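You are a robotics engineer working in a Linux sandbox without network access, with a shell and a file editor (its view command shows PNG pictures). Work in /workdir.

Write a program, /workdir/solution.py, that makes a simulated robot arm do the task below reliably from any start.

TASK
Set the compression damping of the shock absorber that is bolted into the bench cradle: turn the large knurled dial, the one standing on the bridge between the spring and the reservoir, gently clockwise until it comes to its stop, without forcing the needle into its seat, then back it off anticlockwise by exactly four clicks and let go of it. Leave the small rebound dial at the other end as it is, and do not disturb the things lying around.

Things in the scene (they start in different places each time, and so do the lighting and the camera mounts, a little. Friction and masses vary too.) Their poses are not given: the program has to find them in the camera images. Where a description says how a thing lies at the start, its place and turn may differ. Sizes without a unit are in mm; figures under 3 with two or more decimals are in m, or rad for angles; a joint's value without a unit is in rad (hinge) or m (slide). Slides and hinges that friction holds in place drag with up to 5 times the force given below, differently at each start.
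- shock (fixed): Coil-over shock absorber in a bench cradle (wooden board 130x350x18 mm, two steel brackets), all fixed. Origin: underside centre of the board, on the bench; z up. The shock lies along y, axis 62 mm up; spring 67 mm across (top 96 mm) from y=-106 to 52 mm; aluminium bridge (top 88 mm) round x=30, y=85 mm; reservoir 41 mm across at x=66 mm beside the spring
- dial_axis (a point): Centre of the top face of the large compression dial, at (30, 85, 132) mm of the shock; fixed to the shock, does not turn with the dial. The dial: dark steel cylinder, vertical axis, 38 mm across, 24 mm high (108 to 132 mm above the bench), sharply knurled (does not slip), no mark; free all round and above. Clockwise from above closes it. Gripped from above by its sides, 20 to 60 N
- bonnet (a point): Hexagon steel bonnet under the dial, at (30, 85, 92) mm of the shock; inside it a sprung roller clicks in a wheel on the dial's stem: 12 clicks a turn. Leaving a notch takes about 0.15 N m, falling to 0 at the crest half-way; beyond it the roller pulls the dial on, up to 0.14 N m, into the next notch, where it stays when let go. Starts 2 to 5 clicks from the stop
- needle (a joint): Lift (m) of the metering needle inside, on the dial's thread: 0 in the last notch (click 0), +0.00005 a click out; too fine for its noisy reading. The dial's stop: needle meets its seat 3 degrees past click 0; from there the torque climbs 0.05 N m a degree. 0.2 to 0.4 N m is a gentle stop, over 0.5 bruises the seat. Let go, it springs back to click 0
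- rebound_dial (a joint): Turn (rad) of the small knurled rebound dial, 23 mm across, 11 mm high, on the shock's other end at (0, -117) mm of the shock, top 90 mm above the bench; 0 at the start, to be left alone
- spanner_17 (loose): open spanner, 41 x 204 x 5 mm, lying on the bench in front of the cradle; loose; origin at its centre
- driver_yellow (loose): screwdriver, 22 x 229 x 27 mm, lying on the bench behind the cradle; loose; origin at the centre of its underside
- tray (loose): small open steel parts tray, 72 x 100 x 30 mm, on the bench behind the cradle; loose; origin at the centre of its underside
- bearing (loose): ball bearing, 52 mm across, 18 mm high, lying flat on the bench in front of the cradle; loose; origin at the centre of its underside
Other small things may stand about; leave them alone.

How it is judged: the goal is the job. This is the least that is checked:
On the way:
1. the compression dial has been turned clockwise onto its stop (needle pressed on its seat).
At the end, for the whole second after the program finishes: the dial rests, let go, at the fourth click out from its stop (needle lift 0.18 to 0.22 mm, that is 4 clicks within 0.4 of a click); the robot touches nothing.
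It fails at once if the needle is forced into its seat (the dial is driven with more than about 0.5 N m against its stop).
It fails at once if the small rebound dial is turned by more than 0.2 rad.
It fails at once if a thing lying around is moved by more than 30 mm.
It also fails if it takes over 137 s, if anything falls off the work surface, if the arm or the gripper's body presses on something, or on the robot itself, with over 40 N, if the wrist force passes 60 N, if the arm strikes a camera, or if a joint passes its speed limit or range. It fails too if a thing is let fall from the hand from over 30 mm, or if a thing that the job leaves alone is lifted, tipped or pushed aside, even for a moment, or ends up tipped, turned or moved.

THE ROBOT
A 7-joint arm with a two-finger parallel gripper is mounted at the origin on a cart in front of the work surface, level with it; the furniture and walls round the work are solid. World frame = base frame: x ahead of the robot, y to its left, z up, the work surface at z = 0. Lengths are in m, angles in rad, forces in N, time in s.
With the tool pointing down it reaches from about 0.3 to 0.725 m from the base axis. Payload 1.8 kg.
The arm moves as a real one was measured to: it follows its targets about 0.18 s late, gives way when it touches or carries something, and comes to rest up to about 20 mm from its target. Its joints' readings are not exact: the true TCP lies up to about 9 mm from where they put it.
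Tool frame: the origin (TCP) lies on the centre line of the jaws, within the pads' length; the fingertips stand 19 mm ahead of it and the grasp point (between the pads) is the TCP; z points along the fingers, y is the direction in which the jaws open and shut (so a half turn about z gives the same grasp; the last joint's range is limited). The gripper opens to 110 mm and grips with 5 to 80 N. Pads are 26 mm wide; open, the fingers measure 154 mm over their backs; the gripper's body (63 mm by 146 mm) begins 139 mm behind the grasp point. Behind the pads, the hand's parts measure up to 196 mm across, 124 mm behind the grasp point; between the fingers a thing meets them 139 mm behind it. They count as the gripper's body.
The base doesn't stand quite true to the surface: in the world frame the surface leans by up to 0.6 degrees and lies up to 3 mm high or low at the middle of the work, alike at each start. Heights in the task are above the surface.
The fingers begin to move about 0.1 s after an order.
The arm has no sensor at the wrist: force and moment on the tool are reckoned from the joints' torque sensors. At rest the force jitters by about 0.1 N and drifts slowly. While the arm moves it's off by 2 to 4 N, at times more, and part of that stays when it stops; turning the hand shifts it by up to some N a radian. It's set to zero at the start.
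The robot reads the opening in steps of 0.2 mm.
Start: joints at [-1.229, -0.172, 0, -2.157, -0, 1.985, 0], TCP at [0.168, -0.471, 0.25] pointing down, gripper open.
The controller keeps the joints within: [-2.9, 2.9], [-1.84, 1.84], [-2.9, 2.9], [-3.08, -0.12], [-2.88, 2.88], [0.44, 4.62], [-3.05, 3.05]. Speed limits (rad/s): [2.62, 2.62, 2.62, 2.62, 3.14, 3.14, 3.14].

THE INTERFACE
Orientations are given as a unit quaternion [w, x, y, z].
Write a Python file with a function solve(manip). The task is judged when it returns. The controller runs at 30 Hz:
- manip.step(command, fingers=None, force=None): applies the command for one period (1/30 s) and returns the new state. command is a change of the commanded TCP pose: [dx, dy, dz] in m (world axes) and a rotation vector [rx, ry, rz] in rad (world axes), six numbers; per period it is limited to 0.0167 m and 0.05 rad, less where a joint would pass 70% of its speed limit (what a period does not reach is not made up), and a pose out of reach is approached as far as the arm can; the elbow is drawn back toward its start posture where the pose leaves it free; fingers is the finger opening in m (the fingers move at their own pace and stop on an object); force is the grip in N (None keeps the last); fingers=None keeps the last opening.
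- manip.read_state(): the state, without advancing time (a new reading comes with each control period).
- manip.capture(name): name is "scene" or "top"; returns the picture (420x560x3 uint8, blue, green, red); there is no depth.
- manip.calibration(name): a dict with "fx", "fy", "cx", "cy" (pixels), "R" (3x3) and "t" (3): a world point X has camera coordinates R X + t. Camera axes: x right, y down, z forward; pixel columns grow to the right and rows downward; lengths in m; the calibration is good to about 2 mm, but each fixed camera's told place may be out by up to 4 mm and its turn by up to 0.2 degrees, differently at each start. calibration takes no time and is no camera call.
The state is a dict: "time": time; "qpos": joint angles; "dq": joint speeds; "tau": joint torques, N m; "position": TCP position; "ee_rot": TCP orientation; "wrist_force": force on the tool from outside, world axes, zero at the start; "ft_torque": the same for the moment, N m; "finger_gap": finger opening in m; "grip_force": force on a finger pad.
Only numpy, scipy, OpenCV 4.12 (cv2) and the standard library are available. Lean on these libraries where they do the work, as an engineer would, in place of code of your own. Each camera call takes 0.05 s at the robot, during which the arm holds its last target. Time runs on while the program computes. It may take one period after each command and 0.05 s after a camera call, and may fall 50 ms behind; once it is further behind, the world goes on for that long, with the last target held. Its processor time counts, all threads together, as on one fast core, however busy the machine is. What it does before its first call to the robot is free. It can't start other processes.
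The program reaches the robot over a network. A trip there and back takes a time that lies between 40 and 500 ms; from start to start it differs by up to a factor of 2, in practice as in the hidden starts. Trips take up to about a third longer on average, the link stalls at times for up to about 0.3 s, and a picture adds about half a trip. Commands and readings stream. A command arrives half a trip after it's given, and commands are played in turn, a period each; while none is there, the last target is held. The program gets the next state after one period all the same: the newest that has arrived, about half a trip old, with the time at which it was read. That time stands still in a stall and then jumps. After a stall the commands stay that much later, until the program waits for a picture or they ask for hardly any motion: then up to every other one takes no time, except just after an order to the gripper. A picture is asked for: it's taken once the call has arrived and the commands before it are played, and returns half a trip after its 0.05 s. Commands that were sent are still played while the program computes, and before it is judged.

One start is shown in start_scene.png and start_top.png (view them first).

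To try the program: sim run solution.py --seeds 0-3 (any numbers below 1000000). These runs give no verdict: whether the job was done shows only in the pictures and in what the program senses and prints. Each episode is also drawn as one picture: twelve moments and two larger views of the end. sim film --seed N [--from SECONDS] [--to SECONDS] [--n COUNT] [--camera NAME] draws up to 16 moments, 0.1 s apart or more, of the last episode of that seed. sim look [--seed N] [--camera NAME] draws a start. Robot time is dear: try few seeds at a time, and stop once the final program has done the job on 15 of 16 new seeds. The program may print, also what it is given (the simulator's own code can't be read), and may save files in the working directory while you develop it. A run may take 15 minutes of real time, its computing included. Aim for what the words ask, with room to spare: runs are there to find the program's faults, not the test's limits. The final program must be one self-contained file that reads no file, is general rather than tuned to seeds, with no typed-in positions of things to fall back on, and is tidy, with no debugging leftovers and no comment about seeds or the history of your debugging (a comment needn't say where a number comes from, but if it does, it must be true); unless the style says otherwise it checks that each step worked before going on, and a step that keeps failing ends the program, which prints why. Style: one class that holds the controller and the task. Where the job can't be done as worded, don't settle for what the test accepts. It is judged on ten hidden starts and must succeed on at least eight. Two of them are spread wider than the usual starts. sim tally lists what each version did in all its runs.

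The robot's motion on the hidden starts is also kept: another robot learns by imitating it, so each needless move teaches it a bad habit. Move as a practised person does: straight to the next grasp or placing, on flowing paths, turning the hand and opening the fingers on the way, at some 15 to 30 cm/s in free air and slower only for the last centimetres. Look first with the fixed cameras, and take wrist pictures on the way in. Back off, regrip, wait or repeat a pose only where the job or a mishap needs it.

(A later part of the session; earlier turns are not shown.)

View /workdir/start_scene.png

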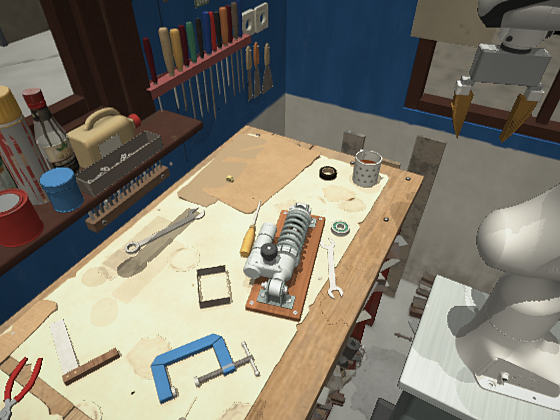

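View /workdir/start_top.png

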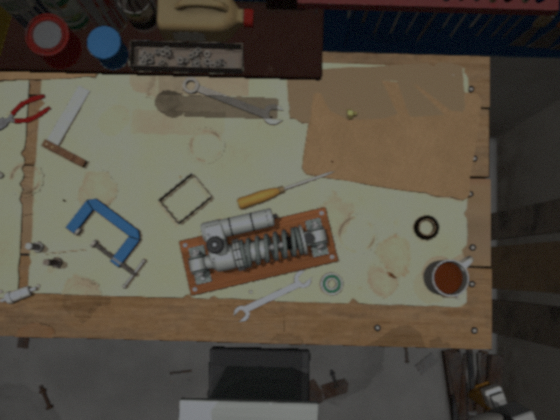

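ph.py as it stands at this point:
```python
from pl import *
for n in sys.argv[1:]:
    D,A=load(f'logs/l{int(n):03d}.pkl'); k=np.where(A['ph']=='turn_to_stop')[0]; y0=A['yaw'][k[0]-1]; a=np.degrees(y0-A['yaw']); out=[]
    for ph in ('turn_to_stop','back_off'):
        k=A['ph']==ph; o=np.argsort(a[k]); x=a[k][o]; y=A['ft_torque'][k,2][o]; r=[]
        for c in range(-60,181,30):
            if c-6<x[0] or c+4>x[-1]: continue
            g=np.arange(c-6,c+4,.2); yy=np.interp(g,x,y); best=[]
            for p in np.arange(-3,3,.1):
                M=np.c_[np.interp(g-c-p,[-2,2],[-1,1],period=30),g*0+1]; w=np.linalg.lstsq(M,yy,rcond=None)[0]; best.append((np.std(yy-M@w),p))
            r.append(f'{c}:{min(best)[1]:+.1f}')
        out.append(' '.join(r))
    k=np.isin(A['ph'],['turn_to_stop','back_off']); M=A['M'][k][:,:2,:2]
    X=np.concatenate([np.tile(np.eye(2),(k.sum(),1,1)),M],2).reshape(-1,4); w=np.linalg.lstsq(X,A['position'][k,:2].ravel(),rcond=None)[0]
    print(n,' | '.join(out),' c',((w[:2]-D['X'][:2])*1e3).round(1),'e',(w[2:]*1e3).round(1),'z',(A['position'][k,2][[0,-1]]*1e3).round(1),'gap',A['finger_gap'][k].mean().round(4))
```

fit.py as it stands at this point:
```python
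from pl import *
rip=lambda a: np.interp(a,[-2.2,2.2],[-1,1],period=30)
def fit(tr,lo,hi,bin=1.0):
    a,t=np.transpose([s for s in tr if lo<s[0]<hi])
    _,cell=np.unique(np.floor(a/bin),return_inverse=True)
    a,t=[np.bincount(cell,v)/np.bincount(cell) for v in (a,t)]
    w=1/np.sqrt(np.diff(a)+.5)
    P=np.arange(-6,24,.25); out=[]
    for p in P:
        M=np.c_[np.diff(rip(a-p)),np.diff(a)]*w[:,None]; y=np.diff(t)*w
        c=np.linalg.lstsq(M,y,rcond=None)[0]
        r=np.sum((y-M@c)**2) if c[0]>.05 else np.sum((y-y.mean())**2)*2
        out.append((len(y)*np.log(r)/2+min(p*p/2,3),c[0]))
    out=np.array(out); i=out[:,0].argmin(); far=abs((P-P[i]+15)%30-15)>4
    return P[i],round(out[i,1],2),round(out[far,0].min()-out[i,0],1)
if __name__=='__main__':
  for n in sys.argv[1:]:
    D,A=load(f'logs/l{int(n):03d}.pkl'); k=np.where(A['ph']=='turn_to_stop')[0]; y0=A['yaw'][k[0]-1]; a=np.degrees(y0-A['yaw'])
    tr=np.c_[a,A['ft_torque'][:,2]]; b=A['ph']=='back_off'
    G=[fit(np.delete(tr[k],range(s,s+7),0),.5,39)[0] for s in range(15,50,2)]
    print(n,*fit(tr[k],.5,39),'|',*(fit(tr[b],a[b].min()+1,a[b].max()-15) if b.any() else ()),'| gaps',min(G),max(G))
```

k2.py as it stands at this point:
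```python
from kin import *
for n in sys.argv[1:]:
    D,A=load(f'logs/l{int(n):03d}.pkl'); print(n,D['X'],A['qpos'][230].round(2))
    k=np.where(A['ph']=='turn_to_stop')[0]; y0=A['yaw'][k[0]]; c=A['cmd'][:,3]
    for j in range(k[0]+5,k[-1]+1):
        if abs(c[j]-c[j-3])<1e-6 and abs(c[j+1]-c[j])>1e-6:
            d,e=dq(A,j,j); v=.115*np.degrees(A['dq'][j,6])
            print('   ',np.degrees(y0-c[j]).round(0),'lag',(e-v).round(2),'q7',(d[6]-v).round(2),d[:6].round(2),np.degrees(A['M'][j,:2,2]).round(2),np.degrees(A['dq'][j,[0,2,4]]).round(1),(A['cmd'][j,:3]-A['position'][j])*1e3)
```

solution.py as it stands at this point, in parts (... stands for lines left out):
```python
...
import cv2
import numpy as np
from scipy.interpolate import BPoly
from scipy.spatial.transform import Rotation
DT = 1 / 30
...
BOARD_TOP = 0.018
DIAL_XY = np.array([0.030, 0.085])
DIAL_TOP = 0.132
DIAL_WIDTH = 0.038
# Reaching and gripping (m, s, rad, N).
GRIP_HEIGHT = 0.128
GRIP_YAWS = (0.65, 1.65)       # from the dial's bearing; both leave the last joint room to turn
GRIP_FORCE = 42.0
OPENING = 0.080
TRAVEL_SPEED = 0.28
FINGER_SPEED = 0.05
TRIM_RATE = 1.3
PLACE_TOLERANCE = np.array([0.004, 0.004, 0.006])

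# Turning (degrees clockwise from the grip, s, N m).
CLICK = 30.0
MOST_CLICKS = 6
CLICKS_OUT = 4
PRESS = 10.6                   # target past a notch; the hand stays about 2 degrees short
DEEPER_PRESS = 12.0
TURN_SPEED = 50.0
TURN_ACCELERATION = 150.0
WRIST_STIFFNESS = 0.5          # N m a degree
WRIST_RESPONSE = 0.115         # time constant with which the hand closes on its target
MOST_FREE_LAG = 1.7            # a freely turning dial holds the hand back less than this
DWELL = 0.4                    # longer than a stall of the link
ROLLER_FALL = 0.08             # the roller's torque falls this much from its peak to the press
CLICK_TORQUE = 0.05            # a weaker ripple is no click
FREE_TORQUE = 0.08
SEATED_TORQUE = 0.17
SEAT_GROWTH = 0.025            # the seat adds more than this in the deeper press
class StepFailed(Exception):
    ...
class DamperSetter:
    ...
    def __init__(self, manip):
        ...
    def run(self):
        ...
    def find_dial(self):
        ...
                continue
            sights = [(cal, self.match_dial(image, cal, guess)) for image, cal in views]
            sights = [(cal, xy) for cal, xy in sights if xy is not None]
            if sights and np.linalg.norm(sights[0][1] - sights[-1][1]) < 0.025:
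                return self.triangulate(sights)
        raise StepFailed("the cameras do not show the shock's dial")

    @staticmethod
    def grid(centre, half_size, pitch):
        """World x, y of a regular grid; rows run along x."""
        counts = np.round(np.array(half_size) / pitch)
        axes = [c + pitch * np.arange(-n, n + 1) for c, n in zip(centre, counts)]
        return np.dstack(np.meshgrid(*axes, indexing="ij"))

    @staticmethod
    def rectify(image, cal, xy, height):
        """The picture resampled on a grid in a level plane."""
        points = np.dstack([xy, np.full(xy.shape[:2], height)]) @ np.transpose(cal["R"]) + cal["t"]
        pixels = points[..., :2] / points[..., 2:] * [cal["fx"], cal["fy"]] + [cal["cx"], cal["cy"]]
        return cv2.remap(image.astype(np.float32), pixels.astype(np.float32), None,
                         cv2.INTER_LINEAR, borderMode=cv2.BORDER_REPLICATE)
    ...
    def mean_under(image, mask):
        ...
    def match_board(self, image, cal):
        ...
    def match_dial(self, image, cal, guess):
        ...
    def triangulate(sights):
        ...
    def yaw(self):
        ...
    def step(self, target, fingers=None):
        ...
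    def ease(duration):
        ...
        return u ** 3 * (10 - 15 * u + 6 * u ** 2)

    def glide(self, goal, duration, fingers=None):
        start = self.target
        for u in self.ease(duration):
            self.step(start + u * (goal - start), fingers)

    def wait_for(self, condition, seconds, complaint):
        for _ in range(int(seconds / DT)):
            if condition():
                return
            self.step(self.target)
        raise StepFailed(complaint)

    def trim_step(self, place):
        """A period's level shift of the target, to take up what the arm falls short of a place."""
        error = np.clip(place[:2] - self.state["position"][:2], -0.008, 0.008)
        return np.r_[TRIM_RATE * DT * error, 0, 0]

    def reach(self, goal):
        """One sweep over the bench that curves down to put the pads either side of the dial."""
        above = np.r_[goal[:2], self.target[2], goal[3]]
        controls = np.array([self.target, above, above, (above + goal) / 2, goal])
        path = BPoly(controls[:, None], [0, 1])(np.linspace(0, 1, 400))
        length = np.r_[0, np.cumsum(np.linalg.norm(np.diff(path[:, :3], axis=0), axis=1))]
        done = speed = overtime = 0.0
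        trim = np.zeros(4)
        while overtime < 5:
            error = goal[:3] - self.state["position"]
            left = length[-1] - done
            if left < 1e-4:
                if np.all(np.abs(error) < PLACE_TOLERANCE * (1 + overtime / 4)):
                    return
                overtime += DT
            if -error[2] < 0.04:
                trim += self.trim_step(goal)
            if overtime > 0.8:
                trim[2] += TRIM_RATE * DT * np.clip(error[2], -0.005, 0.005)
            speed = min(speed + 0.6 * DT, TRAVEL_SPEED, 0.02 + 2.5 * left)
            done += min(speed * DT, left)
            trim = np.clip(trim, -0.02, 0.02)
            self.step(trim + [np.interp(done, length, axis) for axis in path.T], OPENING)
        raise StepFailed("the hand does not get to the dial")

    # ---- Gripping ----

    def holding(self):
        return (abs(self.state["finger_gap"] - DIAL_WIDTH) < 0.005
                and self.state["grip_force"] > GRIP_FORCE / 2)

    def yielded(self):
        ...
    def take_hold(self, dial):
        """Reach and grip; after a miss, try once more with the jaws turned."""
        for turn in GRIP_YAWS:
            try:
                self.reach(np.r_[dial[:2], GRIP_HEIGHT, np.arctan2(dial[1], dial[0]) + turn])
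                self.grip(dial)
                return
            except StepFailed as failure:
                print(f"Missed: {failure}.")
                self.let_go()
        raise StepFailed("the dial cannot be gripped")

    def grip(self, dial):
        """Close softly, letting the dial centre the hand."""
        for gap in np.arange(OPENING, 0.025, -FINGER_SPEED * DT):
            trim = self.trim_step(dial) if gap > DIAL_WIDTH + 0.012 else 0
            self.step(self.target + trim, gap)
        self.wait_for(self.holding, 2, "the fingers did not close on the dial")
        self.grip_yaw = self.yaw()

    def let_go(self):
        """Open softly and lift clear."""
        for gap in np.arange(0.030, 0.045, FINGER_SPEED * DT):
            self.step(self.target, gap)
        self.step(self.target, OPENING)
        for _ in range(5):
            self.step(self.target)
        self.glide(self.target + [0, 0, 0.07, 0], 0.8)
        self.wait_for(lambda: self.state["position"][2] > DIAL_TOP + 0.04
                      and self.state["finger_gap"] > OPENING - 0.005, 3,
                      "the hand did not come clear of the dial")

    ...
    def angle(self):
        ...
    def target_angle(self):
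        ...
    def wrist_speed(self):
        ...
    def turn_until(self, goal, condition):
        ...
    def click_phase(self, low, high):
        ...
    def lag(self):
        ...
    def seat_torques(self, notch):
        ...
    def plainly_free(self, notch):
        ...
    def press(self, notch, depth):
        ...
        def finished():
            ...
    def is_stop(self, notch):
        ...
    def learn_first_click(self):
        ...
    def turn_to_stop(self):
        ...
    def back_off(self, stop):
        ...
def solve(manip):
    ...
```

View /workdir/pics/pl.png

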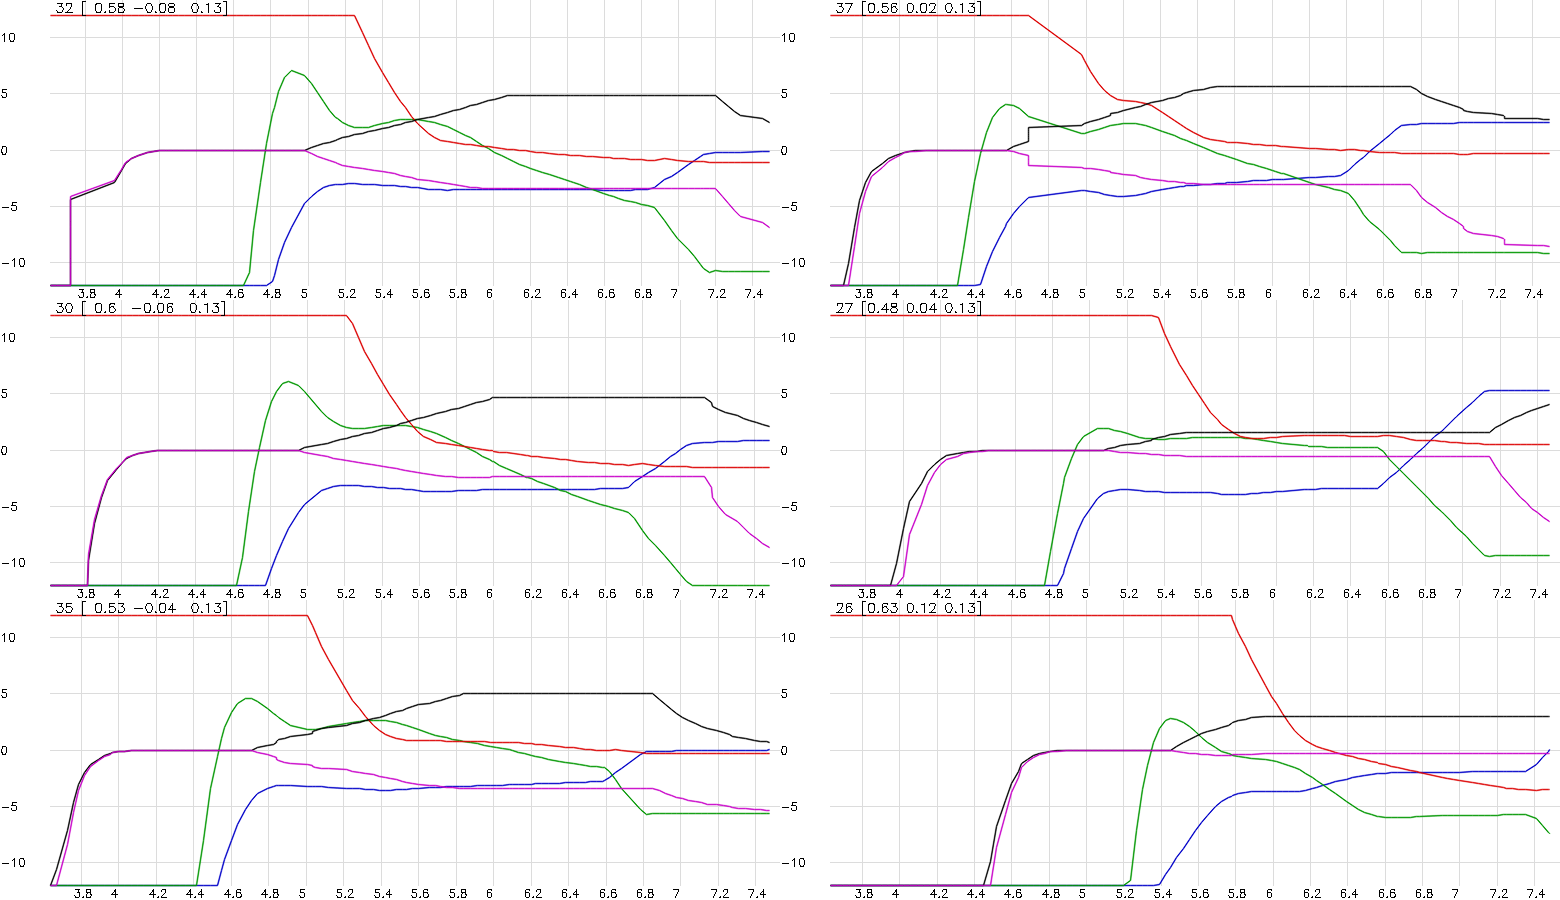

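```bash
cd /workdir; python3 - <<'E'
s=open('solution.py').read()
a=s.index("    def trim_step("); b=s.index("    # ---- Gripping")
s=s[:a]+'''    def reach(self, goal):
        """One sweep over the bench that curves down to put the pads either side of the dial."""
        aim = goal + np.r_[SHORTFALL * goal[:2] / np.linalg.norm(goal[:2]), 0, 0]
        above = np.r_[aim[:2], self.target[2], aim[3]]
        controls = np.array([self.target, above, above, (above + aim) / 2, aim])
        path = BPoly(controls[:, None], [0, 1])(np.linspace(0, 1, 400))
        length = np.r_[0, np.cumsum(np.linalg.norm(np.diff(path[:, :3], axis=0), axis=1))]
        left, speed = length[-1], 0.0
        while left > 0:
            speed = min(speed + 0.6 * DT, TRAVEL_SPEED, 0.02 + 2.5 * left)
            left -= speed * DT
            self.step([np.interp(length[-1] - left, length, axis) for axis in path.T], OPENING)
        self.arrive(goal[:3])

    def arrive(self, place):
        """See the hand arrive; if it comes to rest off the place, nudge the target."""
        for waited in np.arange(0, 4, DT):
            error = place - self.state["position"]
            if np.abs(error).max() < PLACE_TOLERANCE:
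                return
            nudge = np.clip(error, -0.008, 0.008) * DT if waited > 1.0 else np.zeros(3)
            self.step(self.target + np.r_[nudge, 0])
        raise StepFailed("the hand does not get to the dial")

'''+s[b:]
s=s.replace("TRIM_RATE = 1.3\nPLACE_TOLERANCE = np.array([0.004, 0.004, 0.006])","SHORTFALL = 0.0035             # friction stops the arm about this short when it reaches out\nPLACE_TOLERANCE = 0.006")
s=s.replace('''            trim = self.trim_step(dial) if gap > DIAL_WIDTH + 0.012 else 0
            self.step(self.target + trim, gap)''','''            self.step(self.target, gap)''').replace("def grip(self, dial)","def grip(self)").replace("self.grip(dial)","self.grip()")
a=s.index("    @staticmethod\n    def ease"); b=s.index("    def wait_for")
s=s[:a]+'''    def glide(self, goal, duration):
        """A straight move that starts and ends at rest."""
        start = self.target
        for u in np.linspace(0, 1, int(duration / DT) + 1)[1:]:
            self.step(start + u ** 3 * (10 - 15 * u + 6 * u ** 2) * (goal - start))

'''+s[b:]
s=s.replace('''        for gap in np.arange(0.030, 0.045, FINGER_SPEED * DT):
            self.step(self.target, gap)
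        self.step(self.target, OPENING)
        for _ in range(5):
            self.step(self.target)
        self.glide(self.target + [0, 0, 0.07, 0], 0.8)''','''        for gap in np.arange(self.state["finger_gap"] - 0.003, DIAL_WIDTH + 0.007, FINGER_SPEED * DT):
            self.step(self.target, gap)
        for _ in range(5):
            self.step(self.target, OPENING)
        self.glide(self.target + [0, 0, 0.07, 0], 0.8)''')
open('solution.py','w').write(s)
E
cat solution.py wrap.txt > dev.py
sed 's/^OFFSET=np.zeros(3)/OFFSET=np.array([-.018,-.013,0])/' dev.py > inj.py; sim run inj.py --seeds 3 | grep -v 'printed'; sim run dev.py --seeds 11,23 | grep -v 'drawn\|printed';python3 ph.py 40 41 42; cat solution.py
```

```text
seed 3: ran (17.82 s, 0.32 s of it while the program computed)
  peaks (forces smoothed over 0.04 s; joint_speed as a share of its limit): {'wrist_N': 5.31, 'joint_speed': 0.36}
    Missed: the fingers did not close on the dial.
    Missed: the fingers did not close on the dial.
    Stopped: the dial cannot be gripped.
    log 40 [ 0.535 -0.057  0.132]
seed 3 drawn, picture: /workdir/pics/film_53_3.png
1 run
seed 11: ran (25.17 s, 0.32 s of it while the program computed)
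  peaks (forces smoothed over 0.04 s; joint_speed as a share of its limit): {'wrist_N': 8.11, 'joint_speed': 0.28}
    ref 30.0 1.25
    60.125 10.6 ang 8.9 [0.004 0.016]
    90.125 10.6 ang 8.8 [ 0.011 -0.014]
    120.125 10.6 ang 8.8 [0.011 0.009]
    150.125 10.6 ang 8.8 [0.271 0.251]
    Stop felt 5 clicks in; dial left 4 clicks out.
    log 42 [ 0.584 -0.079  0.132]
seed 23: ran (19.61 s, 0.32 s of it while the program computed)
  peaks (forces smoothed over 0.04 s; joint_speed as a share of its limit): {'wrist_N': 6.03, 'joint_speed': 0.28}
    ref 30.0 1.26
    59.875 10.6 ang 8.7 [0.319 0.207]
    Stop felt 2 clicks in; dial left 4 clicks out.
    log 41 [0.587 0.105 0.131]
2 run
"""Set a shock absorber's compression damping: dial in to its stop, then four clicks out.

The dial is found with both fixed cameras, gripped from above and turned about its own
axis. Readings come too late to halt a steady turn at the stop, but the stop lies just past
a notch. So the hand is never sent further than a gentle press past the next notch until
the torque has shown that this notch is not the last.
"""
import cv2
import numpy as np
from scipy.interpolate import BPoly
from scipy.spatial.transform import Rotation

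DT = 1 / 30

# The shock, in its own frame (m).
BOARD_TOP = 0.018
DIAL_XY = np.array([0.030, 0.085])
DIAL_TOP = 0.132
DIAL_WIDTH = 0.038

# Reaching and gripping (m, s, rad, N).
GRIP_HEIGHT = 0.128
GRIP_YAWS = (0.65, 1.65)       # from the dial's bearing; both leave the last joint room to turn
GRIP_FORCE = 42.0
OPENING = 0.080
TRAVEL_SPEED = 0.28
FINGER_SPEED = 0.05
SHORTFALL = 0.0035             # friction stops the arm about this short when it reaches out
PLACE_TOLERANCE = 0.006

# Turning (degrees clockwise from the grip, s, N m).
CLICK = 30.0
MOST_CLICKS = 6
CLICKS_OUT = 4
PRESS = 10.6                   # target past a notch; the hand stays about 2 degrees short
DEEPER_PRESS = 12.0
TURN_SPEED = 50.0
TURN_ACCELERATION = 150.0
WRIST_STIFFNESS = 0.5          # N m a degree
WRIST_RESPONSE = 0.115         # time constant with which the hand closes on its target
MOST_FREE_LAG = 1.7            # a freely turning dial holds the hand back less than this
DWELL = 0.4                    # longer than a stall of the link
ROLLER_FALL = 0.08             # the roller's torque falls this much from its peak to the press
CLICK_TORQUE = 0.05            # a weaker ripple is no click
FREE_TORQUE = 0.08
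SEATED_TORQUE = 0.17
SEAT_GROWTH = 0.025            # the seat adds more than this in the deeper press


class StepFailed(Exception):
    """A step did not work; the message says why."""


class DamperSetter:
    """The controller and the task."""

    def __init__(self, manip):
        self.manip = manip
        self.state = manip.read_state()
        self.target = np.r_[self.state["position"], self.yaw()]   # x, y, z, yaw
        self.grip_yaw = None     # hand's yaw when the dial was gripped
        self.turn_rate = 0.0
        self.trace = []          # (angle, torque) while turning
        self.phase = 0.0         # the notches lie at this angle plus whole clicks
        self.free_lag = None     # how far the hand stays behind its target at a free click

    def run(self):
        dial = self.find_dial()
        self.take_hold(dial)
        try:
            stop = self.turn_to_stop()
            self.back_off(stop)
        finally:
            self.let_go()
        print(f"Stop felt {stop} clicks in; dial left {CLICKS_OUT} clicks out.")

    # ---- Seeing ----

    def find_dial(self):
        """Centre of the dial's top face in the world."""
        for _ in range(3):
            views = [(self.manip.capture(n), self.manip.calibration(n)) for n in ("top", "scene")]
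            guess = self.match_board(*views[0])
            if guess is None:
                continue
            sights = [(cal, self.match_dial(image, cal, guess)) for image, cal in views]
            sights = [(cal, xy) for cal, xy in sights if xy is not None]
            if sights and np.linalg.norm(sights[0][1] - sights[-1][1]) < 0.025:
                return self.triangulate(sights)
        raise StepFailed("the cameras do not show the shock's dial")

    @staticmethod
    def grid(centre, half_size, pitch):
        """World x, y of a regular grid; rows run along x."""
        counts = np.round(np.array(half_size) / pitch)
        axes = [c + pitch * np.arange(-n, n + 1) for c, n in zip(centre, counts)]
        return np.dstack(np.meshgrid(*axes, indexing="ij"))

    @staticmethod
    def rectify(image, cal, xy, height):
        """The picture resampled on a grid in a level plane."""
        points = np.dstack([xy, np.full(xy.shape[:2], height)]) @ np.transpose(cal["R"]) + cal["t"]
        pixels = points[..., :2] / points[..., 2:] * [cal["fx"], cal["fy"]] + [cal["cx"], cal["cy"]]
        return cv2.remap(image.astype(np.float32), pixels.astype(np.float32), None,
                         cv2.INTER_LINEAR, borderMode=cv2.BORDER_REPLICATE)

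    @staticmethod
    def mean_under(image, mask):
        """Mean of the image under the mask, centred on each pixel."""
        return cv2.filter2D(image, -1, (mask / mask.sum()).astype(np.float32))

    def match_board(self, image, cal):
        """Rough place of the dial, from the red board that shows round the grey shock."""
        pitch = 0.005
        xy = self.grid((0.52, 0.0), (0.42, 0.55), pitch)
        _, green, red = cv2.split(self.rectify(image, cal, xy, BOARD_TOP))
        redness = np.clip((red - green) / (red + green + 10), 0, 0.3)
        patch = self.grid((0, 0), (0.2, 0.2), pitch)
        best_score, best = 0.05, None
        for yaw in np.radians(np.arange(-180, 180, 5)):
            turn = Rotation.from_euler("z", yaw).as_matrix()[:2, :2]
            x, y = np.moveaxis(patch @ turn, 2, 0)
            shock = (abs(x) < 0.034) & (abs(y) < 0.160)
            shock |= (x > 0) & (x < 0.087) & (y > -0.040) & (y < 0.110)
            wood = (abs(x) < 0.065) & (abs(y) < 0.175) & ~shock
            other = ((abs(x) < 0.085) & (abs(y) < 0.195) | shock) & ~wood
            scores = self.mean_under(redness, wood) - self.mean_under(redness, other)
            _, score, _, (col, row) = cv2.minMaxLoc(scores)
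            if score > best_score:
                best_score, best = score, xy[row, col] + turn @ DIAL_XY
        return best

    def match_dial(self, image, cal, guess):
        """Place of the dial's top face, an even dark disc round a bright screw."""
        pitch = 0.0005
        xy = self.grid(guess, (0.05, 0.05), pitch)
        grey = np.log(self.rectify(image, cal, xy, DIAL_TOP).mean(axis=2) + 10)
        radius = np.linalg.norm(self.grid((0, 0), (0.024, 0.024), pitch), axis=2)
        face = (radius > 0.007) & (radius < 0.017)
        dark = self.mean_under(grey, face)
        uneven = np.sqrt(np.maximum(self.mean_under(grey ** 2, face) - dark ** 2, 0))
        screw = self.mean_under(grey, radius < 0.003) - dark
        surround = self.mean_under(grey, (radius > 0.020) & (radius < 0.024)) - dark
        near = (np.linalg.norm(xy - guess, axis=2) < 0.026).astype(np.uint8)
        _, score, _, (col, row) = cv2.minMaxLoc(screw + surround / 2 - uneven, near)
        return xy[row, col] if score > 0.3 else None

    @staticmethod
    def triangulate(sights):
        """The point nearest to the cameras' rays and to the dial's known height."""
        rows, sides = [[0, 0, 1]], [DIAL_TOP]
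        for cal, xy in sights:
            eye = -np.transpose(cal["R"]) @ cal["t"]
            ray = np.r_[xy, DIAL_TOP] - eye
            across = np.eye(3) - np.outer(ray, ray) / (ray @ ray)
            rows.extend(across)
            sides.extend(across @ eye)
        return np.linalg.lstsq(np.array(rows), np.array(sides), rcond=None)[0]

    # ---- Moving ----

    def yaw(self):
        x_axis = Rotation.from_quat(np.roll(self.state["ee_rot"], -1)).apply([1, 0, 0])
        return np.arctan2(x_axis[1], x_axis[0])

    def step(self, target, fingers=None):
        """One period toward a pose (x, y, z, yaw) with the tool pointing down."""
        dx, dy, dz, dyaw = target - self.target
        self.target = np.array(target)
        self.state = self.manip.step([dx, dy, dz, 0, 0, dyaw], fingers, GRIP_FORCE)

    def glide(self, goal, duration):
        """A straight move that starts and ends at rest."""
        start = self.target
        for u in np.linspace(0, 1, int(duration / DT) + 1)[1:]:
            self.step(start + u ** 3 * (10 - 15 * u + 6 * u ** 2) * (goal - start))

    def wait_for(self, condition, seconds, complaint):
        for _ in range(int(seconds / DT)):
            if condition():
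                return
            self.step(self.target)
        raise StepFailed(complaint)

    def reach(self, goal):
        """One sweep over the bench that curves down to put the pads either side of the dial."""
        aim = goal + np.r_[SHORTFALL * goal[:2] / np.linalg.norm(goal[:2]), 0, 0]
        above = np.r_[aim[:2], self.target[2], aim[3]]
        controls = np.array([self.target, above, above, (above + aim) / 2, aim])
        path = BPoly(controls[:, None], [0, 1])(np.linspace(0, 1, 400))
        length = np.r_[0, np.cumsum(np.linalg.norm(np.diff(path[:, :3], axis=0), axis=1))]
        left, speed = length[-1], 0.0
        while left > 0:
            speed = min(speed + 0.6 * DT, TRAVEL_SPEED, 0.02 + 2.5 * left)
            left -= speed * DT
            self.step([np.interp(length[-1] - left, length, axis) for axis in path.T], OPENING)
        self.arrive(goal[:3])

    def arrive(self, place):
        """See the hand arrive; if it comes to rest off the place, nudge the target."""
        for waited in np.arange(0, 4, DT):
            error = place - self.state["position"]
            if np.abs(error).max() < PLACE_TOLERANCE:
                return
            nudge = np.clip(error, -0.008, 0.008) * DT if waited > 1.0 else np.zeros(3)
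            self.step(self.target + np.r_[nudge, 0])
        raise StepFailed("the hand does not get to the dial")

    # ---- Gripping ----

    def holding(self):
        return (abs(self.state["finger_gap"] - DIAL_WIDTH) < 0.005
                and self.state["grip_force"] > GRIP_FORCE / 2)

    def yielded(self):
        """The target moved a little toward where the dial has drawn the hand."""
        target = self.target.copy()
        target[:2] += 3.0 * DT * (self.state["position"][:2] - target[:2])
        return target

    def take_hold(self, dial):
        """Reach and grip; after a miss, try once more with the jaws turned."""
        for turn in GRIP_YAWS:
            try:
                self.reach(np.r_[dial[:2], GRIP_HEIGHT, np.arctan2(dial[1], dial[0]) + turn])
                self.grip()
                return
            except StepFailed as failure:
                print(f"Missed: {failure}.")
                self.let_go()
        raise StepFailed("the dial cannot be gripped")

    def grip(self):
        """Close softly, letting the dial centre the hand."""
        for gap in np.arange(OPENING, 0.025, -FINGER_SPEED * DT):
            self.step(self.target, gap)
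        self.wait_for(self.holding, 2, "the fingers did not close on the dial")
        self.grip_yaw = self.yaw()

    def let_go(self):
        """Open softly and lift clear."""
        for gap in np.arange(self.state["finger_gap"] - 0.003, DIAL_WIDTH + 0.007, FINGER_SPEED * DT):
            self.step(self.target, gap)
        for _ in range(5):
            self.step(self.target, OPENING)
        self.glide(self.target + [0, 0, 0.07, 0], 0.8)
        self.wait_for(lambda: self.state["position"][2] > DIAL_TOP + 0.04
                      and self.state["finger_gap"] > OPENING - 0.005, 3,
                      "the hand did not come clear of the dial")

    # ---- Turning ----

    def angle(self):
        """How far the hand has turned clockwise since the grip, in degrees."""
        return (np.degrees(self.grip_yaw - self.yaw()) + 135) % 360 - 135

    def target_angle(self):
        return np.degrees(self.grip_yaw - self.target[3])

    def wrist_speed(self):
        return abs(np.degrees(self.state["dq"][6]))

    def turn_until(self, goal, condition):
        """Turn the target smoothly toward an angle, recording the torque, until a condition holds."""
        for _ in range(int(8 / DT)):
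            if condition():
                return
            left = goal - self.target_angle()
            change = TURN_ACCELERATION * DT
            wanted = np.sign(left) * min(TURN_SPEED, 4.0 * abs(left) + 4.0, abs(left) / DT)
            self.turn_rate = np.clip(wanted, min(self.turn_rate, 0) - change,
                                     max(self.turn_rate, 0) + change)
            self.step(self.yielded() - [0, 0, 0, np.radians(self.turn_rate * DT)])
            if not self.holding():
                raise StepFailed("the dial slipped out of the fingers")
            self.trace.append((self.angle(), self.state["ft_torque"][2]))
        raise StepFailed("the dial does not follow the hand")

    def click_phase(self, low, high):
        """Where the notches lie, from the roller's sawtooth in the torque between two angles.

        The reading wanders as the hand turns, so its changes are fitted, not its level.
        """
        samples = np.array([sample for sample in self.trace if low < sample[0] < high])
        _, degree = np.unique(np.floor(samples[:, 0]), return_inverse=True)
        angle, torque = (np.bincount(degree, column) / np.bincount(degree) for column in samples.T)
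        weight = 1 / np.sqrt(np.diff(angle) + 0.5)
        change = np.diff(torque) * weight
        fits = []
        for phase in np.arange(-6, CLICK - 6, 0.25):
            sawtooth = np.interp(angle - phase, [-2.2, 2.2], [-1, 1], period=CLICK)
            model = np.c_[np.diff(sawtooth), np.diff(angle)] * weight[:, None]
            gains = np.linalg.lstsq(model, change, rcond=None)[0]
            if gains[0] > CLICK_TORQUE:
                misfit = len(change) * np.log(np.linalg.norm(change - model @ gains))
                surprise = min(phase ** 2 / 2, 3)   # a dial mostly rests in a notch
                fits.append((misfit + surprise, phase))
        if not fits:
            raise StepFailed("no clicks are felt as the hand turns")
        return min(fits)[1]

    def lag(self):
        """How far behind its target the hand is coming to rest, in degrees."""
        return self.target_angle() - self.angle() - WRIST_RESPONSE * self.wrist_speed()

    def seat_torques(self, notch):
        """Torque on the needle's seat, gauged twice: by the wrist's give and by the moment reading."""
        give = WRIST_STIFFNESS * (self.lag() - self.free_lag)
        peak = np.interp(notch + np.linspace(2, 4, 5), *np.transpose(sorted(self.trace))).mean()
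        reading = np.mean([torque for _, torque in self.trace[-4:]]) - peak + ROLLER_FALL
        return give, reading

    def plainly_free(self, notch):
        give, reading = self.seat_torques(notch)
        return give < FREE_TORQUE and reading < SEATED_TORQUE

    def press(self, notch, depth):
        """Turn to just past a notch, until the hand rests there or the dial is plainly free."""
        moved = self.state["time"]
        nearly = max(notch + 4.0, self.angle() + 0.6)

        def finished():
            nonlocal moved
            arriving = (abs(self.target_angle() - notch - depth) < 1e-6
                        and self.angle() > nearly and self.wrist_speed() < 5.0)
            if not arriving or self.wrist_speed() > 2.5:
                moved = self.state["time"]
            if arriving and self.free_lag is not None and self.plainly_free(notch):
                return True
            return self.state["time"] - moved > DWELL

        self.turn_until(notch + depth, finished)

    def is_stop(self, notch):
        """Press gently past a notch, a little further if in doubt; whether the seat is there."""
        self.press(notch, PRESS)
        if self.plainly_free(notch):
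            return False
        give, reading = self.seat_torques(notch)
        if give > SEATED_TORQUE and reading > FREE_TORQUE:
            return True
        self.press(notch, DEEPER_PRESS)
        deeper_give, reading = self.seat_torques(notch)
        signs = [deeper_give - give > SEAT_GROWTH, deeper_give > SEATED_TORQUE, reading > SEATED_TORQUE]
        return sum(signs) >= 2

    def learn_first_click(self):
        """Pass the first click, which is never the stop, for the notches' place and a free dial's feel."""
        self.press(CLICK, PRESS)
        self.phase = self.click_phase(0.5, self.angle())
        if self.phase > 2.5:     # the dial had stuck on a crest
            self.press(self.phase + CLICK, PRESS)
            self.phase = self.click_phase(0.5, self.angle())
        else:                    # it was gripped in a notch, which is as sure a guide as the fit
            self.phase /= 2
        self.free_lag = self.lag()
        if self.free_lag > MOST_FREE_LAG:
            raise StepFailed("the dial is stiff at its first click")

    def turn_to_stop(self):
        """Turn in click by click; returns how many clicks it took to the stop."""
        self.learn_first_click()
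        for click in range(2, MOST_CLICKS + 1):
            if self.is_stop(self.phase + click * CLICK):
                return click
        raise StepFailed(f"no stop is felt within {MOST_CLICKS} clicks")

    def back_off(self, stop):
        """Turn out to the wanted notch and check that the clicks came where they should."""
        notch = self.phase + (stop - CLICKS_OUT) * CLICK
        self.trace = []
        self.turn_until(notch - 0.5, lambda: self.angle() < notch + 4.0)
        phase = self.click_phase(notch + 5, notch + (CLICKS_OUT - 0.5) * CLICK)
        if abs((phase - self.phase + CLICK / 2) % CLICK - CLICK / 2) > CLICK / 4:
            raise StepFailed("the dial slipped on the way out")


def solve(manip):
    try:
        DamperSetter(manip).run()
    except StepFailed as failure:
        print(f"Stopped: {failure}.")
Traceback (most recent call last):
  File "/workdir/ph.py", line 3, in <module>
    D,A=load(f'logs/l{int(n):03d}.pkl'); k=np.where(A['ph']=='turn_to_stop')[0]; y0=A['yaw'][k[0]-1]; a=np.degrees(y0-A['yaw']); out=[]
                                                                                             ~^^^
IndexError: index 0 is out of bounds for axis 0 with size 0
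```

```bash
cd /workdir; python3 ph.py 41 42; python3 pl.py 3 40
```

View /workdir/pics/pl.png

```text
41 30:-0.9 60:-0.8 | -30:+0.5 0:+1.2 30:-0.1 60:-0.4  c [ 6.  -2.7] e [-5.2  0. ] z [125.9 125.7] gap 0.0351
42 30:+0.1 60:-0.4 90:-0.8 120:-0.1 150:+0.6 | 60:-0.2 90:-0.3 120:-0.1 150:+0.3  c [ 9.3 -5.5] e [-7.1  0.2] z [126.7 126.7] gap 0.0349
```

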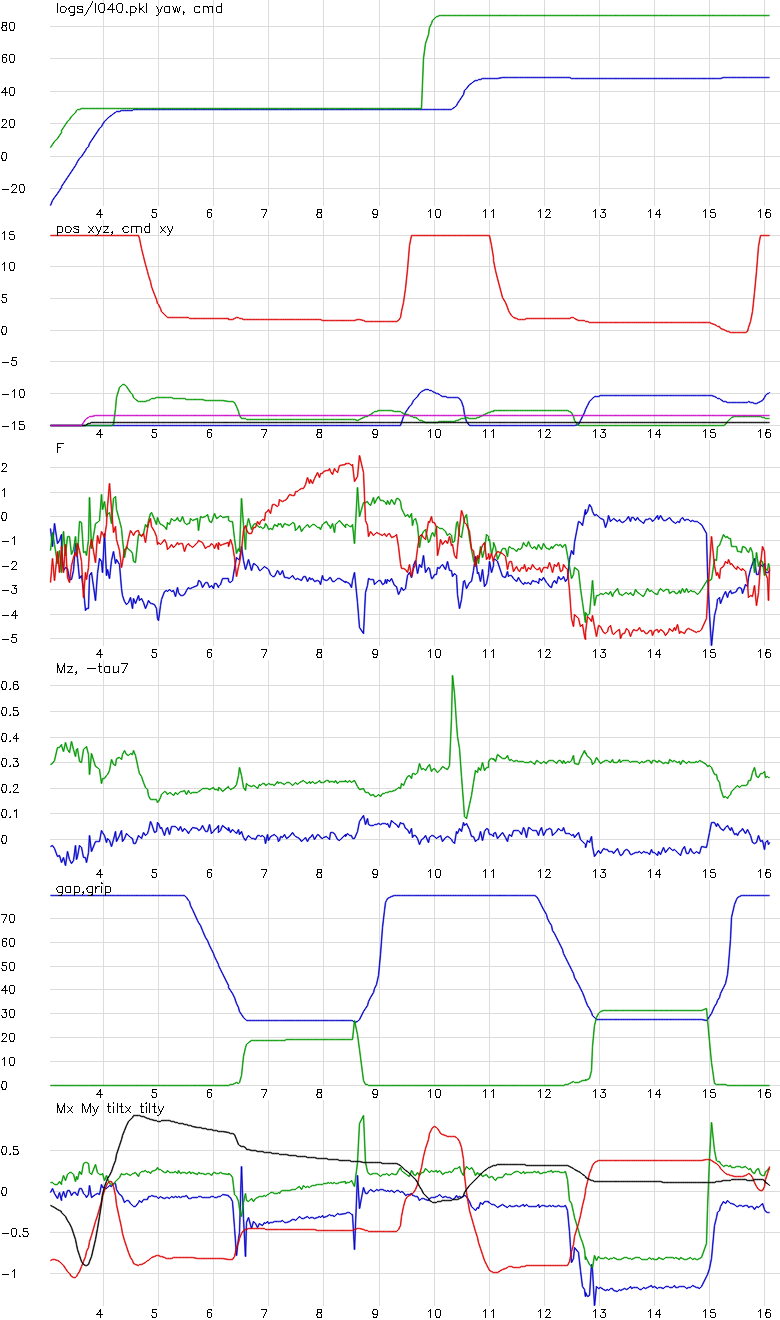

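```bash
cd /workdir; python3 - <<'E'
s=open('solution.py').read()
s=s.replace('''        length = np.r_[0, np.cumsum(np.linalg.norm(np.diff(path[:, :3], axis=0), axis=1))]
''','''        strides = np.diff(path, axis=0)
        turning = np.abs(strides[:, 3]) * TRAVEL_SPEED / YAW_SPEED
        length = np.r_[0, np.cumsum(np.maximum(np.linalg.norm(strides[:, :3], axis=1), turning))]
''').replace("FINGER_SPEED = 0.05","YAW_SPEED = 1.2\nFINGER_SPEED = 0.05")
s=s.replace("# the dial had stuck on a crest","# the dial was resting on a crest")
s=s.replace("Pass the first click, which is never the stop, for the notches' place and a free dial's feel.","Pass the first click, never the stop, to learn the notches' place and a free dial's feel.")
s=s.replace("the torque has shown that this notch is not the last.\n","the torque has shown that this notch is not the last. The moment reading wanders, so the\ntorque is gauged chiefly by how far the springy wrist stays behind its target.\n")
open('solution.py','w').write(s)
E
cat solution.py wrap.txt > dev.py
sed 's/^OFFSET=np.zeros(3)/OFFSET=np.array([-.018,-.013,0])/' dev.py > inj.py; sim run inj.py --seeds 3 | grep -v 'printed';python3 ph.py 43
```

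```text
seed 3: ran (26.13 s, 0.32 s of it while the program computed)
  peaks (forces smoothed over 0.04 s; joint_speed as a share of its limit): {'wrist_N': 10.87, 'joint_speed': 0.38}
    Missed: the fingers did not close on the dial.
    ref 30.0 1.18
    60.5 10.6 ang 9.0 [0.16  0.223]
    60.5 12.0 ang 10.4 [0.224 0.284]
    Stop felt 2 clicks in; dial left 4 clicks out.
    log 43 [ 0.535 -0.057  0.132]
seed 3 drawn, picture: /workdir/pics/film_56_3.png
1 run
43 30:+0.9 60:+1.7 | -30:-0.3 0:+0.2 30:+1.1 60:+2.9  c [ 3.  -3.3] e [-10.6   0.2] z [127.8 128.1] gap 0.0347
```

```bash
cd /workdir; python3 - <<'E'
s=open('solution.py').read()
s=s.replace('''            self.back_off(stop)
''','''            give, reading = self.seat_torques(self.phase + stop * CLICK)
            print(f"Stop felt {stop} clicks in: {give:.2f} N m by the wrist's give, {reading:.2f} by the reading.")
            self.back_off(stop)
''').replace('''f"Stop felt {stop} clicks in; dial left {CLICKS_OUT} clicks out."''','''f"Dial left {CLICKS_OUT} clicks out."''')
s=s.replace('''print(f"Stop felt {stop} clicks in: {give:.2f} N m by the wrist's give, {reading:.2f} by the reading.")''','''print(f"Stop felt {stop} clicks in: {give:.2f} N m by the wrist's give, "
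                  f"{reading:.2f} by the moment reading.")''')
open('solution.py','w').write(s)
E
sim run solution.py --seeds 100-107 | grep -v 'printed'
```

```text
seed 100: ran (22.12 s, 0.33 s of it while the program computed)
  peaks (forces smoothed over 0.04 s; joint_speed as a share of its limit): {'wrist_N': 7.49, 'joint_speed': 0.29}
    Stop felt 3 clicks in: 0.27 N m by the wrist's give, 0.27 by the moment reading.
    Dial left 4 clicks out.
seed 101: ran (23.32 s, 0.33 s of it while the program computed)
  peaks (forces smoothed over 0.04 s; joint_speed as a share of its limit): {'wrist_N': 8.02, 'joint_speed': 0.28}
    Stop felt 3 clicks in: 0.35 N m by the wrist's give, 0.13 by the moment reading.
    Dial left 4 clicks out.
seed 102: ran (18.21 s, 0.33 s of it while the program computed)
  peaks (forces smoothed over 0.04 s; joint_speed as a share of its limit): {'wrist_N': 4.19, 'joint_speed': 0.28}
    Stop felt 2 clicks in: 0.37 N m by the wrist's give, 0.33 by the moment reading.
    Dial left 4 clicks out.
seed 103: ran (23.62 s, 0.33 s of it while the program computed)
  peaks (forces smoothed over 0.04 s; joint_speed as a share of its limit): {'wrist_N': 5.97, 'joint_speed': 0.28}
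    Stop felt 5 clicks in: 0.26 N m by the wrist's give, 0.35 by the moment reading.
    Dial left 4 clicks out.
seed 104: ran (21.39 s, 0.32 s of it while the program computed)
  peaks (forces smoothed over 0.04 s; joint_speed as a share of its limit): {'wrist_N': 6.61, 'joint_speed': 0.29}
    Stop felt 3 clicks in: 0.28 N m by the wrist's give, 0.28 by the moment reading.
    Dial left 4 clicks out.
seed 105: ran (26.05 s, 0.31 s of it while the program computed)
  peaks (forces smoothed over 0.04 s; joint_speed as a share of its limit): {'wrist_N': 4.68, 'joint_speed': 0.28}
    Stop felt 4 clicks in: 0.24 N m by the wrist's give, 0.32 by the moment reading.
    Dial left 4 clicks out.
seed 106: ran (23.86 s, 0.33 s of it while the program computed)
  peaks (forces smoothed over 0.04 s; joint_speed as a share of its limit): {'wrist_N': 6.85, 'joint_speed': 0.28}
    Stop felt 4 clicks in: 0.40 N m by the wrist's give, 0.27 by the moment reading.
    Dial left 4 clicks out.
seed 107: ran (17.78 s, 0.33 s of it while the program computed)
  peaks (forces smoothed over 0.04 s; joint_speed as a share of its limit): {'wrist_N': 4.72, 'joint_speed': 0.28}
    Stop felt 2 clicks in: 0.24 N m by the wrist's give, 0.40 by the moment reading.
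    Dial left 4 clicks out.
seed 100 drawn, picture: /workdir/pics/film_64_100.png
seed 101 drawn, picture: /workdir/pics/film_64_101.png
seed 102 drawn, picture: /workdir/pics/film_64_102.png
seed 103 drawn, picture: /workdir/pics/film_64_103.png
seed 104 drawn, picture: /workdir/pics/film_64_104.png
seed 105 drawn, picture: /workdir/pics/film_64_105.png
seed 106 drawn, picture: /workdir/pics/film_64_106.png
seed 107 drawn, picture: /workdir/pics/film_64_107.png
8 run
```

```bash
cd /workdir; cat solution.py wrap.txt > dev.py; sim run dev.py --seeds 106 | grep -v 'printed'; python3 ph.py 44; python3 fit.py 44; python3 k2.py 44
```

View /workdir/pics/film_64_103.png

```text
seed 106: ran (23.86 s, 0.33 s of it while the program computed)
  peaks (forces smoothed over 0.04 s; joint_speed as a share of its limit): {'wrist_N': 6.85, 'joint_speed': 0.28}
    ref 30.0 1.15
    60.5 10.6 ang 8.9 [ 0.012 -0.024]
    90.5 10.6 ang 9.0 [ 0.01  -0.022]
    120.5 10.6 ang 8.6 [0.396 0.271]
    Stop felt 4 clicks in: 0.40 N m by the wrist's give, 0.27 by the moment reading.
    Dial left 4 clicks out.
    log 44 [ 0.596 -0.072  0.132]
seed 106 drawn, picture: /workdir/pics/film_65_106.png
1 run
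44 30:+0.8 60:-1.2 90:-1.7 120:-2.2 | 30:+1.2 60:+0.0 90:-1.1 120:-1.2  c [ 4.5 -4.2] e [-4.2  0.1] z [126.3 126.3] gap 0.0351
44 1.0 0.18 23.9 | 0.0 0.15 38.7 | gaps 1.0 1.0
44 [ 0.596 -0.072  0.132] [-0.15  0.25  0.02 -1.95 -0.01  2.19 -0.02]
    41.0 lag 1.15 q7 0.9 [ 0.   -0.76 -0.1  -1.01  0.26  1.04] [-0.8  -0.08] [-0.1 -0.2 -0.2] [ 0.025 -0.11   1.687]
    71.0 lag 1.17 q7 1.01 [ 0.1  -0.7  -0.18 -0.9   0.15  0.87] [-0.68  0.01] [-0.  -0.   0.1] [-0.225 -0.385  1.645]
    101.0 lag 1.17 q7 0.96 [ 0.07 -0.45 -0.16 -0.48  0.2   0.36] [-0.35 -0.09] [0.2 0.2 0.4] [-0.402 -0.217  1.639]
    131.0 lag 1.94 q7 1.55 [ 0.03 -0.13 -0.17  0.08  0.42 -0.22] [-0.03 -0.3 ] [ 0.  -0.1 -0.1] [-0.111  0.     1.627]
```

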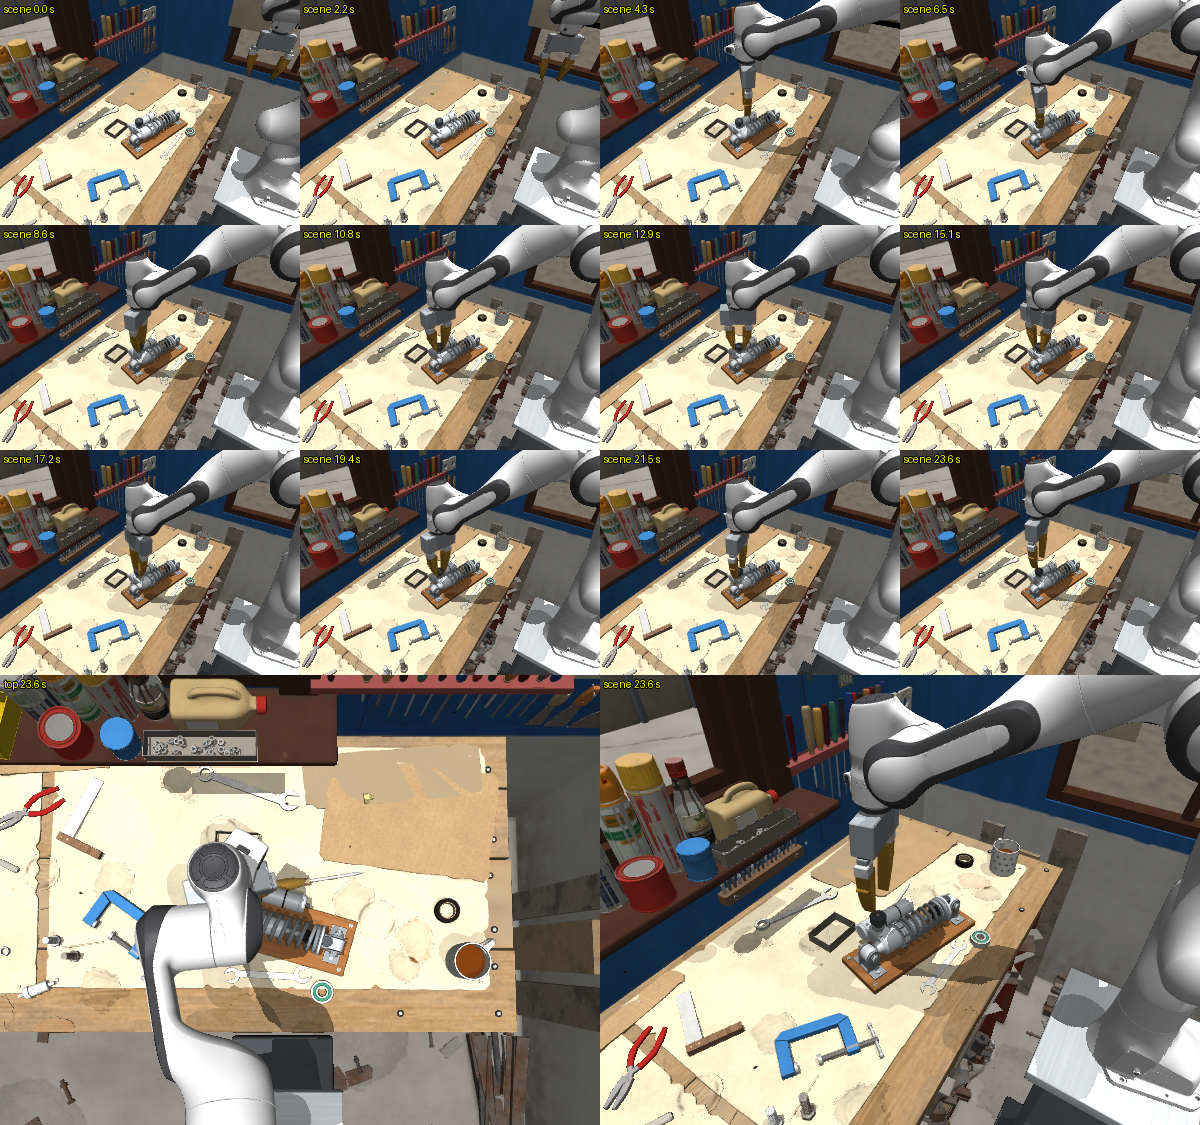

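```bash
cd /workdir; python3 - <<'E'
s=open('solution.py').read()
s=s.replace("PRESS = 10.6 ","PRESS = 10.4 ").replace("DEEPER_PRESS = 12.0","DEEPER_PRESS = 11.8")
s=s.replace("SEATED_TORQUE = 0.17\n","SEATED_TORQUE = 0.17\nFIRM_TORQUE = 0.26             # never press deeper beyond this\n")
s=s.replace("if give > SEATED_TORQUE and reading > FREE_TORQUE:","if give > FIRM_TORQUE or (give > SEATED_TORQUE and reading > FREE_TORQUE):")
open('solution.py','w').write(s)
E
sim run solution.py --seeds 200-207 | grep -v 'printed\|drawn';sim run solution.py --seeds 208-215 | grep -v 'printed\|drawn'; sim tally
```

```text
seed 200: ran (19.47 s, 0.33 s of it while the program computed)
  peaks (forces smoothed over 0.04 s; joint_speed as a share of its limit): {'wrist_N': 5.78, 'joint_speed': 0.28}
    Stop felt 2 clicks in: 0.42 N m by the wrist's give, 0.32 by the moment reading.
    Dial left 4 clicks out.
seed 201: ran (25.92 s, 0.32 s of it while the program computed)
  peaks (forces smoothed over 0.04 s; joint_speed as a share of its limit): {'wrist_N': 7.01, 'joint_speed': 0.28}
    Stop felt 4 clicks in: 0.23 N m by the wrist's give, 0.15 by the moment reading.
    Dial left 4 clicks out.
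seed 202: ran (17.32 s, 0.32 s of it while the program computed)
  peaks (forces smoothed over 0.04 s; joint_speed as a share of its limit): {'wrist_N': 3.91, 'joint_speed': 0.28}
    Stop felt 2 clicks in: 0.31 N m by the wrist's give, 0.21 by the moment reading.
    Dial left 4 clicks out.
seed 203: ran (22.94 s, 0.32 s of it while the program computed)
  peaks (forces smoothed over 0.04 s; joint_speed as a share of its limit): {'wrist_N': 6.78, 'joint_speed': 0.28}
    Stop felt 4 clicks in: 0.28 N m by the wrist's give, 0.29 by the moment reading.
    Dial left 4 clicks out.
seed 204: ran (19.41 s, 0.33 s of it while the program computed)
  peaks (forces smoothed over 0.04 s; joint_speed as a share of its limit): {'wrist_N': 5.47, 'joint_speed': 0.28}
    Stop felt 3 clicks in: 0.31 N m by the wrist's give, 0.33 by the moment reading.
    Dial left 4 clicks out.
seed 205: ran (18.72 s, 0.32 s of it while the program computed)
  peaks (forces smoothed over 0.04 s; joint_speed as a share of its limit): {'wrist_N': 6.76, 'joint_speed': 0.28}
    Stop felt 2 clicks in: 0.31 N m by the wrist's give, 0.27 by the moment reading.
    Dial left 4 clicks out.
seed 206: ran (22.49 s, 0.32 s of it while the program computed)
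  peaks (forces smoothed over 0.04 s; joint_speed as a share of its limit): {'wrist_N': 6.77, 'joint_speed': 0.28}
    Stop felt 4 clicks in: 0.34 N m by the wrist's give, 0.14 by the moment reading.
    Dial left 4 clicks out.
seed 207: ran (20.68 s, 0.33 s of it while the program computed)
  peaks (forces smoothed over 0.04 s; joint_speed as a share of its limit): {'wrist_N': 7.68, 'joint_speed': 0.29}
    Stop felt 3 clicks in: 0.32 N m by the wrist's give, 0.23 by the moment reading.
    Dial left 4 clicks out.
8 run
seed 208: ran (25.56 s, 0.32 s of it while the program computed)
  peaks (forces smoothed over 0.04 s; joint_speed as a share of its limit): {'wrist_N': 7.17, 'joint_speed': 0.28}
    Stop felt 5 clicks in: 0.19 N m by the wrist's give, 0.15 by the moment reading.
    Dial left 4 clicks out.
seed 209: ran (21.12 s, 0.33 s of it while the program computed)
  peaks (forces smoothed over 0.04 s; joint_speed as a share of its limit): {'wrist_N': 6.63, 'joint_speed': 0.28}
    Stop felt 3 clicks in: 0.30 N m by the wrist's give, 0.34 by the moment reading.
    Dial left 4 clicks out.
seed 210: ran (25.57 s, 0.32 s of it while the program computed)
  peaks (forces smoothed over 0.04 s; joint_speed as a share of its limit): {'wrist_N': 7.9, 'joint_speed': 0.29}
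    Stop felt 5 clicks in: 0.31 N m by the wrist's give, 0.05 by the moment reading.
    Dial left 4 clicks out.
seed 211: ran (19.78 s, 0.33 s of it while the program computed)
  peaks (forces smoothed over 0.04 s; joint_speed as a share of its limit): {'wrist_N': 6.56, 'joint_speed': 0.28}
    Stop felt 2 clicks in: 0.28 N m by the wrist's give, 0.34 by the moment reading.
    Dial left 4 clicks out.
seed 212: ran (18.52 s, 0.33 s of it while the program computed)
  peaks (forces smoothed over 0.04 s; joint_speed as a share of its limit): {'wrist_N': 6.6, 'joint_speed': 0.28}
    Stop felt 2 clicks in: 0.33 N m by the wrist's give, 0.31 by the moment reading.
    Dial left 4 clicks out.
seed 213: ran (19.43 s, 0.33 s of it while the program computed)
  peaks (forces smoothed over 0.04 s; joint_speed as a share of its limit): {'wrist_N': 6.57, 'joint_speed': 0.28}
    Stop felt 3 clicks in: 0.34 N m by the wrist's give, 0.33 by the moment reading.
    Dial left 4 clicks out.
seed 214: ran (22.73 s, 0.32 s of it while the program computed)
  peaks (forces smoothed over 0.04 s; joint_speed as a share of its limit): {'wrist_N': 7.38, 'joint_speed': 0.28}
    Stop felt 4 clicks in: 0.17 N m by the wrist's give, 0.25 by the moment reading.
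    Dial left 4 clicks out.
seed 215: ran (24.77 s, 0.31 s of it while the program computed)
  peaks (forces smoothed over 0.04 s; joint_speed as a share of its limit): {'wrist_N': 6.56, 'joint_speed': 0.28}
    Stop felt 4 clicks in: 0.20 N m by the wrist's give, 0.19 by the moment reading.
    Dial left 4 clicks out.
8 run
versions 1-3: 18 runs
version 4, dev.py: 4 runs, on seeds 0-3; peak wrist force 9 N, highest fall 0 mm, largest shift of a thing to be left alone 0 mm
version 5, dev.py: 6 runs, on seeds 0-5; peak wrist force 7 N, highest fall 0 mm, largest shift of a thing to be left alone 0 mm
version 6, dev.py: 4 runs, on seeds 1,5-7; peak wrist force 7 N, highest fall 0 mm, largest shift of a thing to be left alone 0 mm
version 7, dev.py: 10 runs, on seeds 7-16; peak wrist force 10 N, highest fall 0 mm, largest shift of a thing to be left alone 0 mm
version 8, dev.py: 8 runs, on seeds 11-12,17-22; peak wrist force 10 N, highest fall 0 mm, largest shift of a thing to be left alone 0 mm
version 9, inj.py: 2 runs, on seeds 3,8; peak wrist force 11 N, highest fall 0 mm, largest shift of a thing to be left alone 0 mm
version 10, inj.py: 1 runs, on seeds 3; peak wrist force 5 N, highest fall 0 mm, largest shift of a thing to be left alone 0 mm
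version 11, dev.py: 2 runs, on seeds 11,23; peak wrist force 8 N, highest fall 0 mm, largest shift of a thing to be left alone 0 mm
version 12, inj.py: 1 runs, on seeds 3; peak wrist force 11 N, highest fall 0 mm, largest shift of a thing to be left alone 0 mm
version 13, solution.py: 8 runs, on seeds 100-107; peak wrist force 8 N, highest fall 0 mm, largest shift of a thing to be left alone 0 mm
version 14, dev.py: 1 runs, on seeds 106; peak wrist force 7 N, highest fall 0 mm, largest shift of a thing to be left alone 0 mm
version 15, solution.py as it stands: 16 runs, on seeds 200-215; peak wrist force 8 N, highest fall 0 mm, largest shift of a thing to be left alone 0 mm
```

```bash
cd /workdir; mkdir -p dev && mv probe.py v.py per.py exp.py pl.py pa.py ph.py kin.py k2.py fit.py dev.py inj.py wrap.txt data logs dev/; rm -rf __pycache__; grep -n "print\|open(\|seed\|dbg" solution.py; ls; sim tally | tail -1
```

```text
76:            print(f"Stop felt {stop} clicks in: {give:.2f} N m by the wrist's give, "
81:        print(f"Dial left {CLICKS_OUT} clicks out.")
237:                print(f"Missed: {failure}.")
390:        print(f"Stopped: {failure}.")
dev
pics
solution.py
start_scene.png
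start_top.png
version 15, solution.py as it stands: 16 runs, on seeds 200-215; peak wrist force 8 N, highest fall 0 mm, largest shift of a thing to be left alone 0 mm
```

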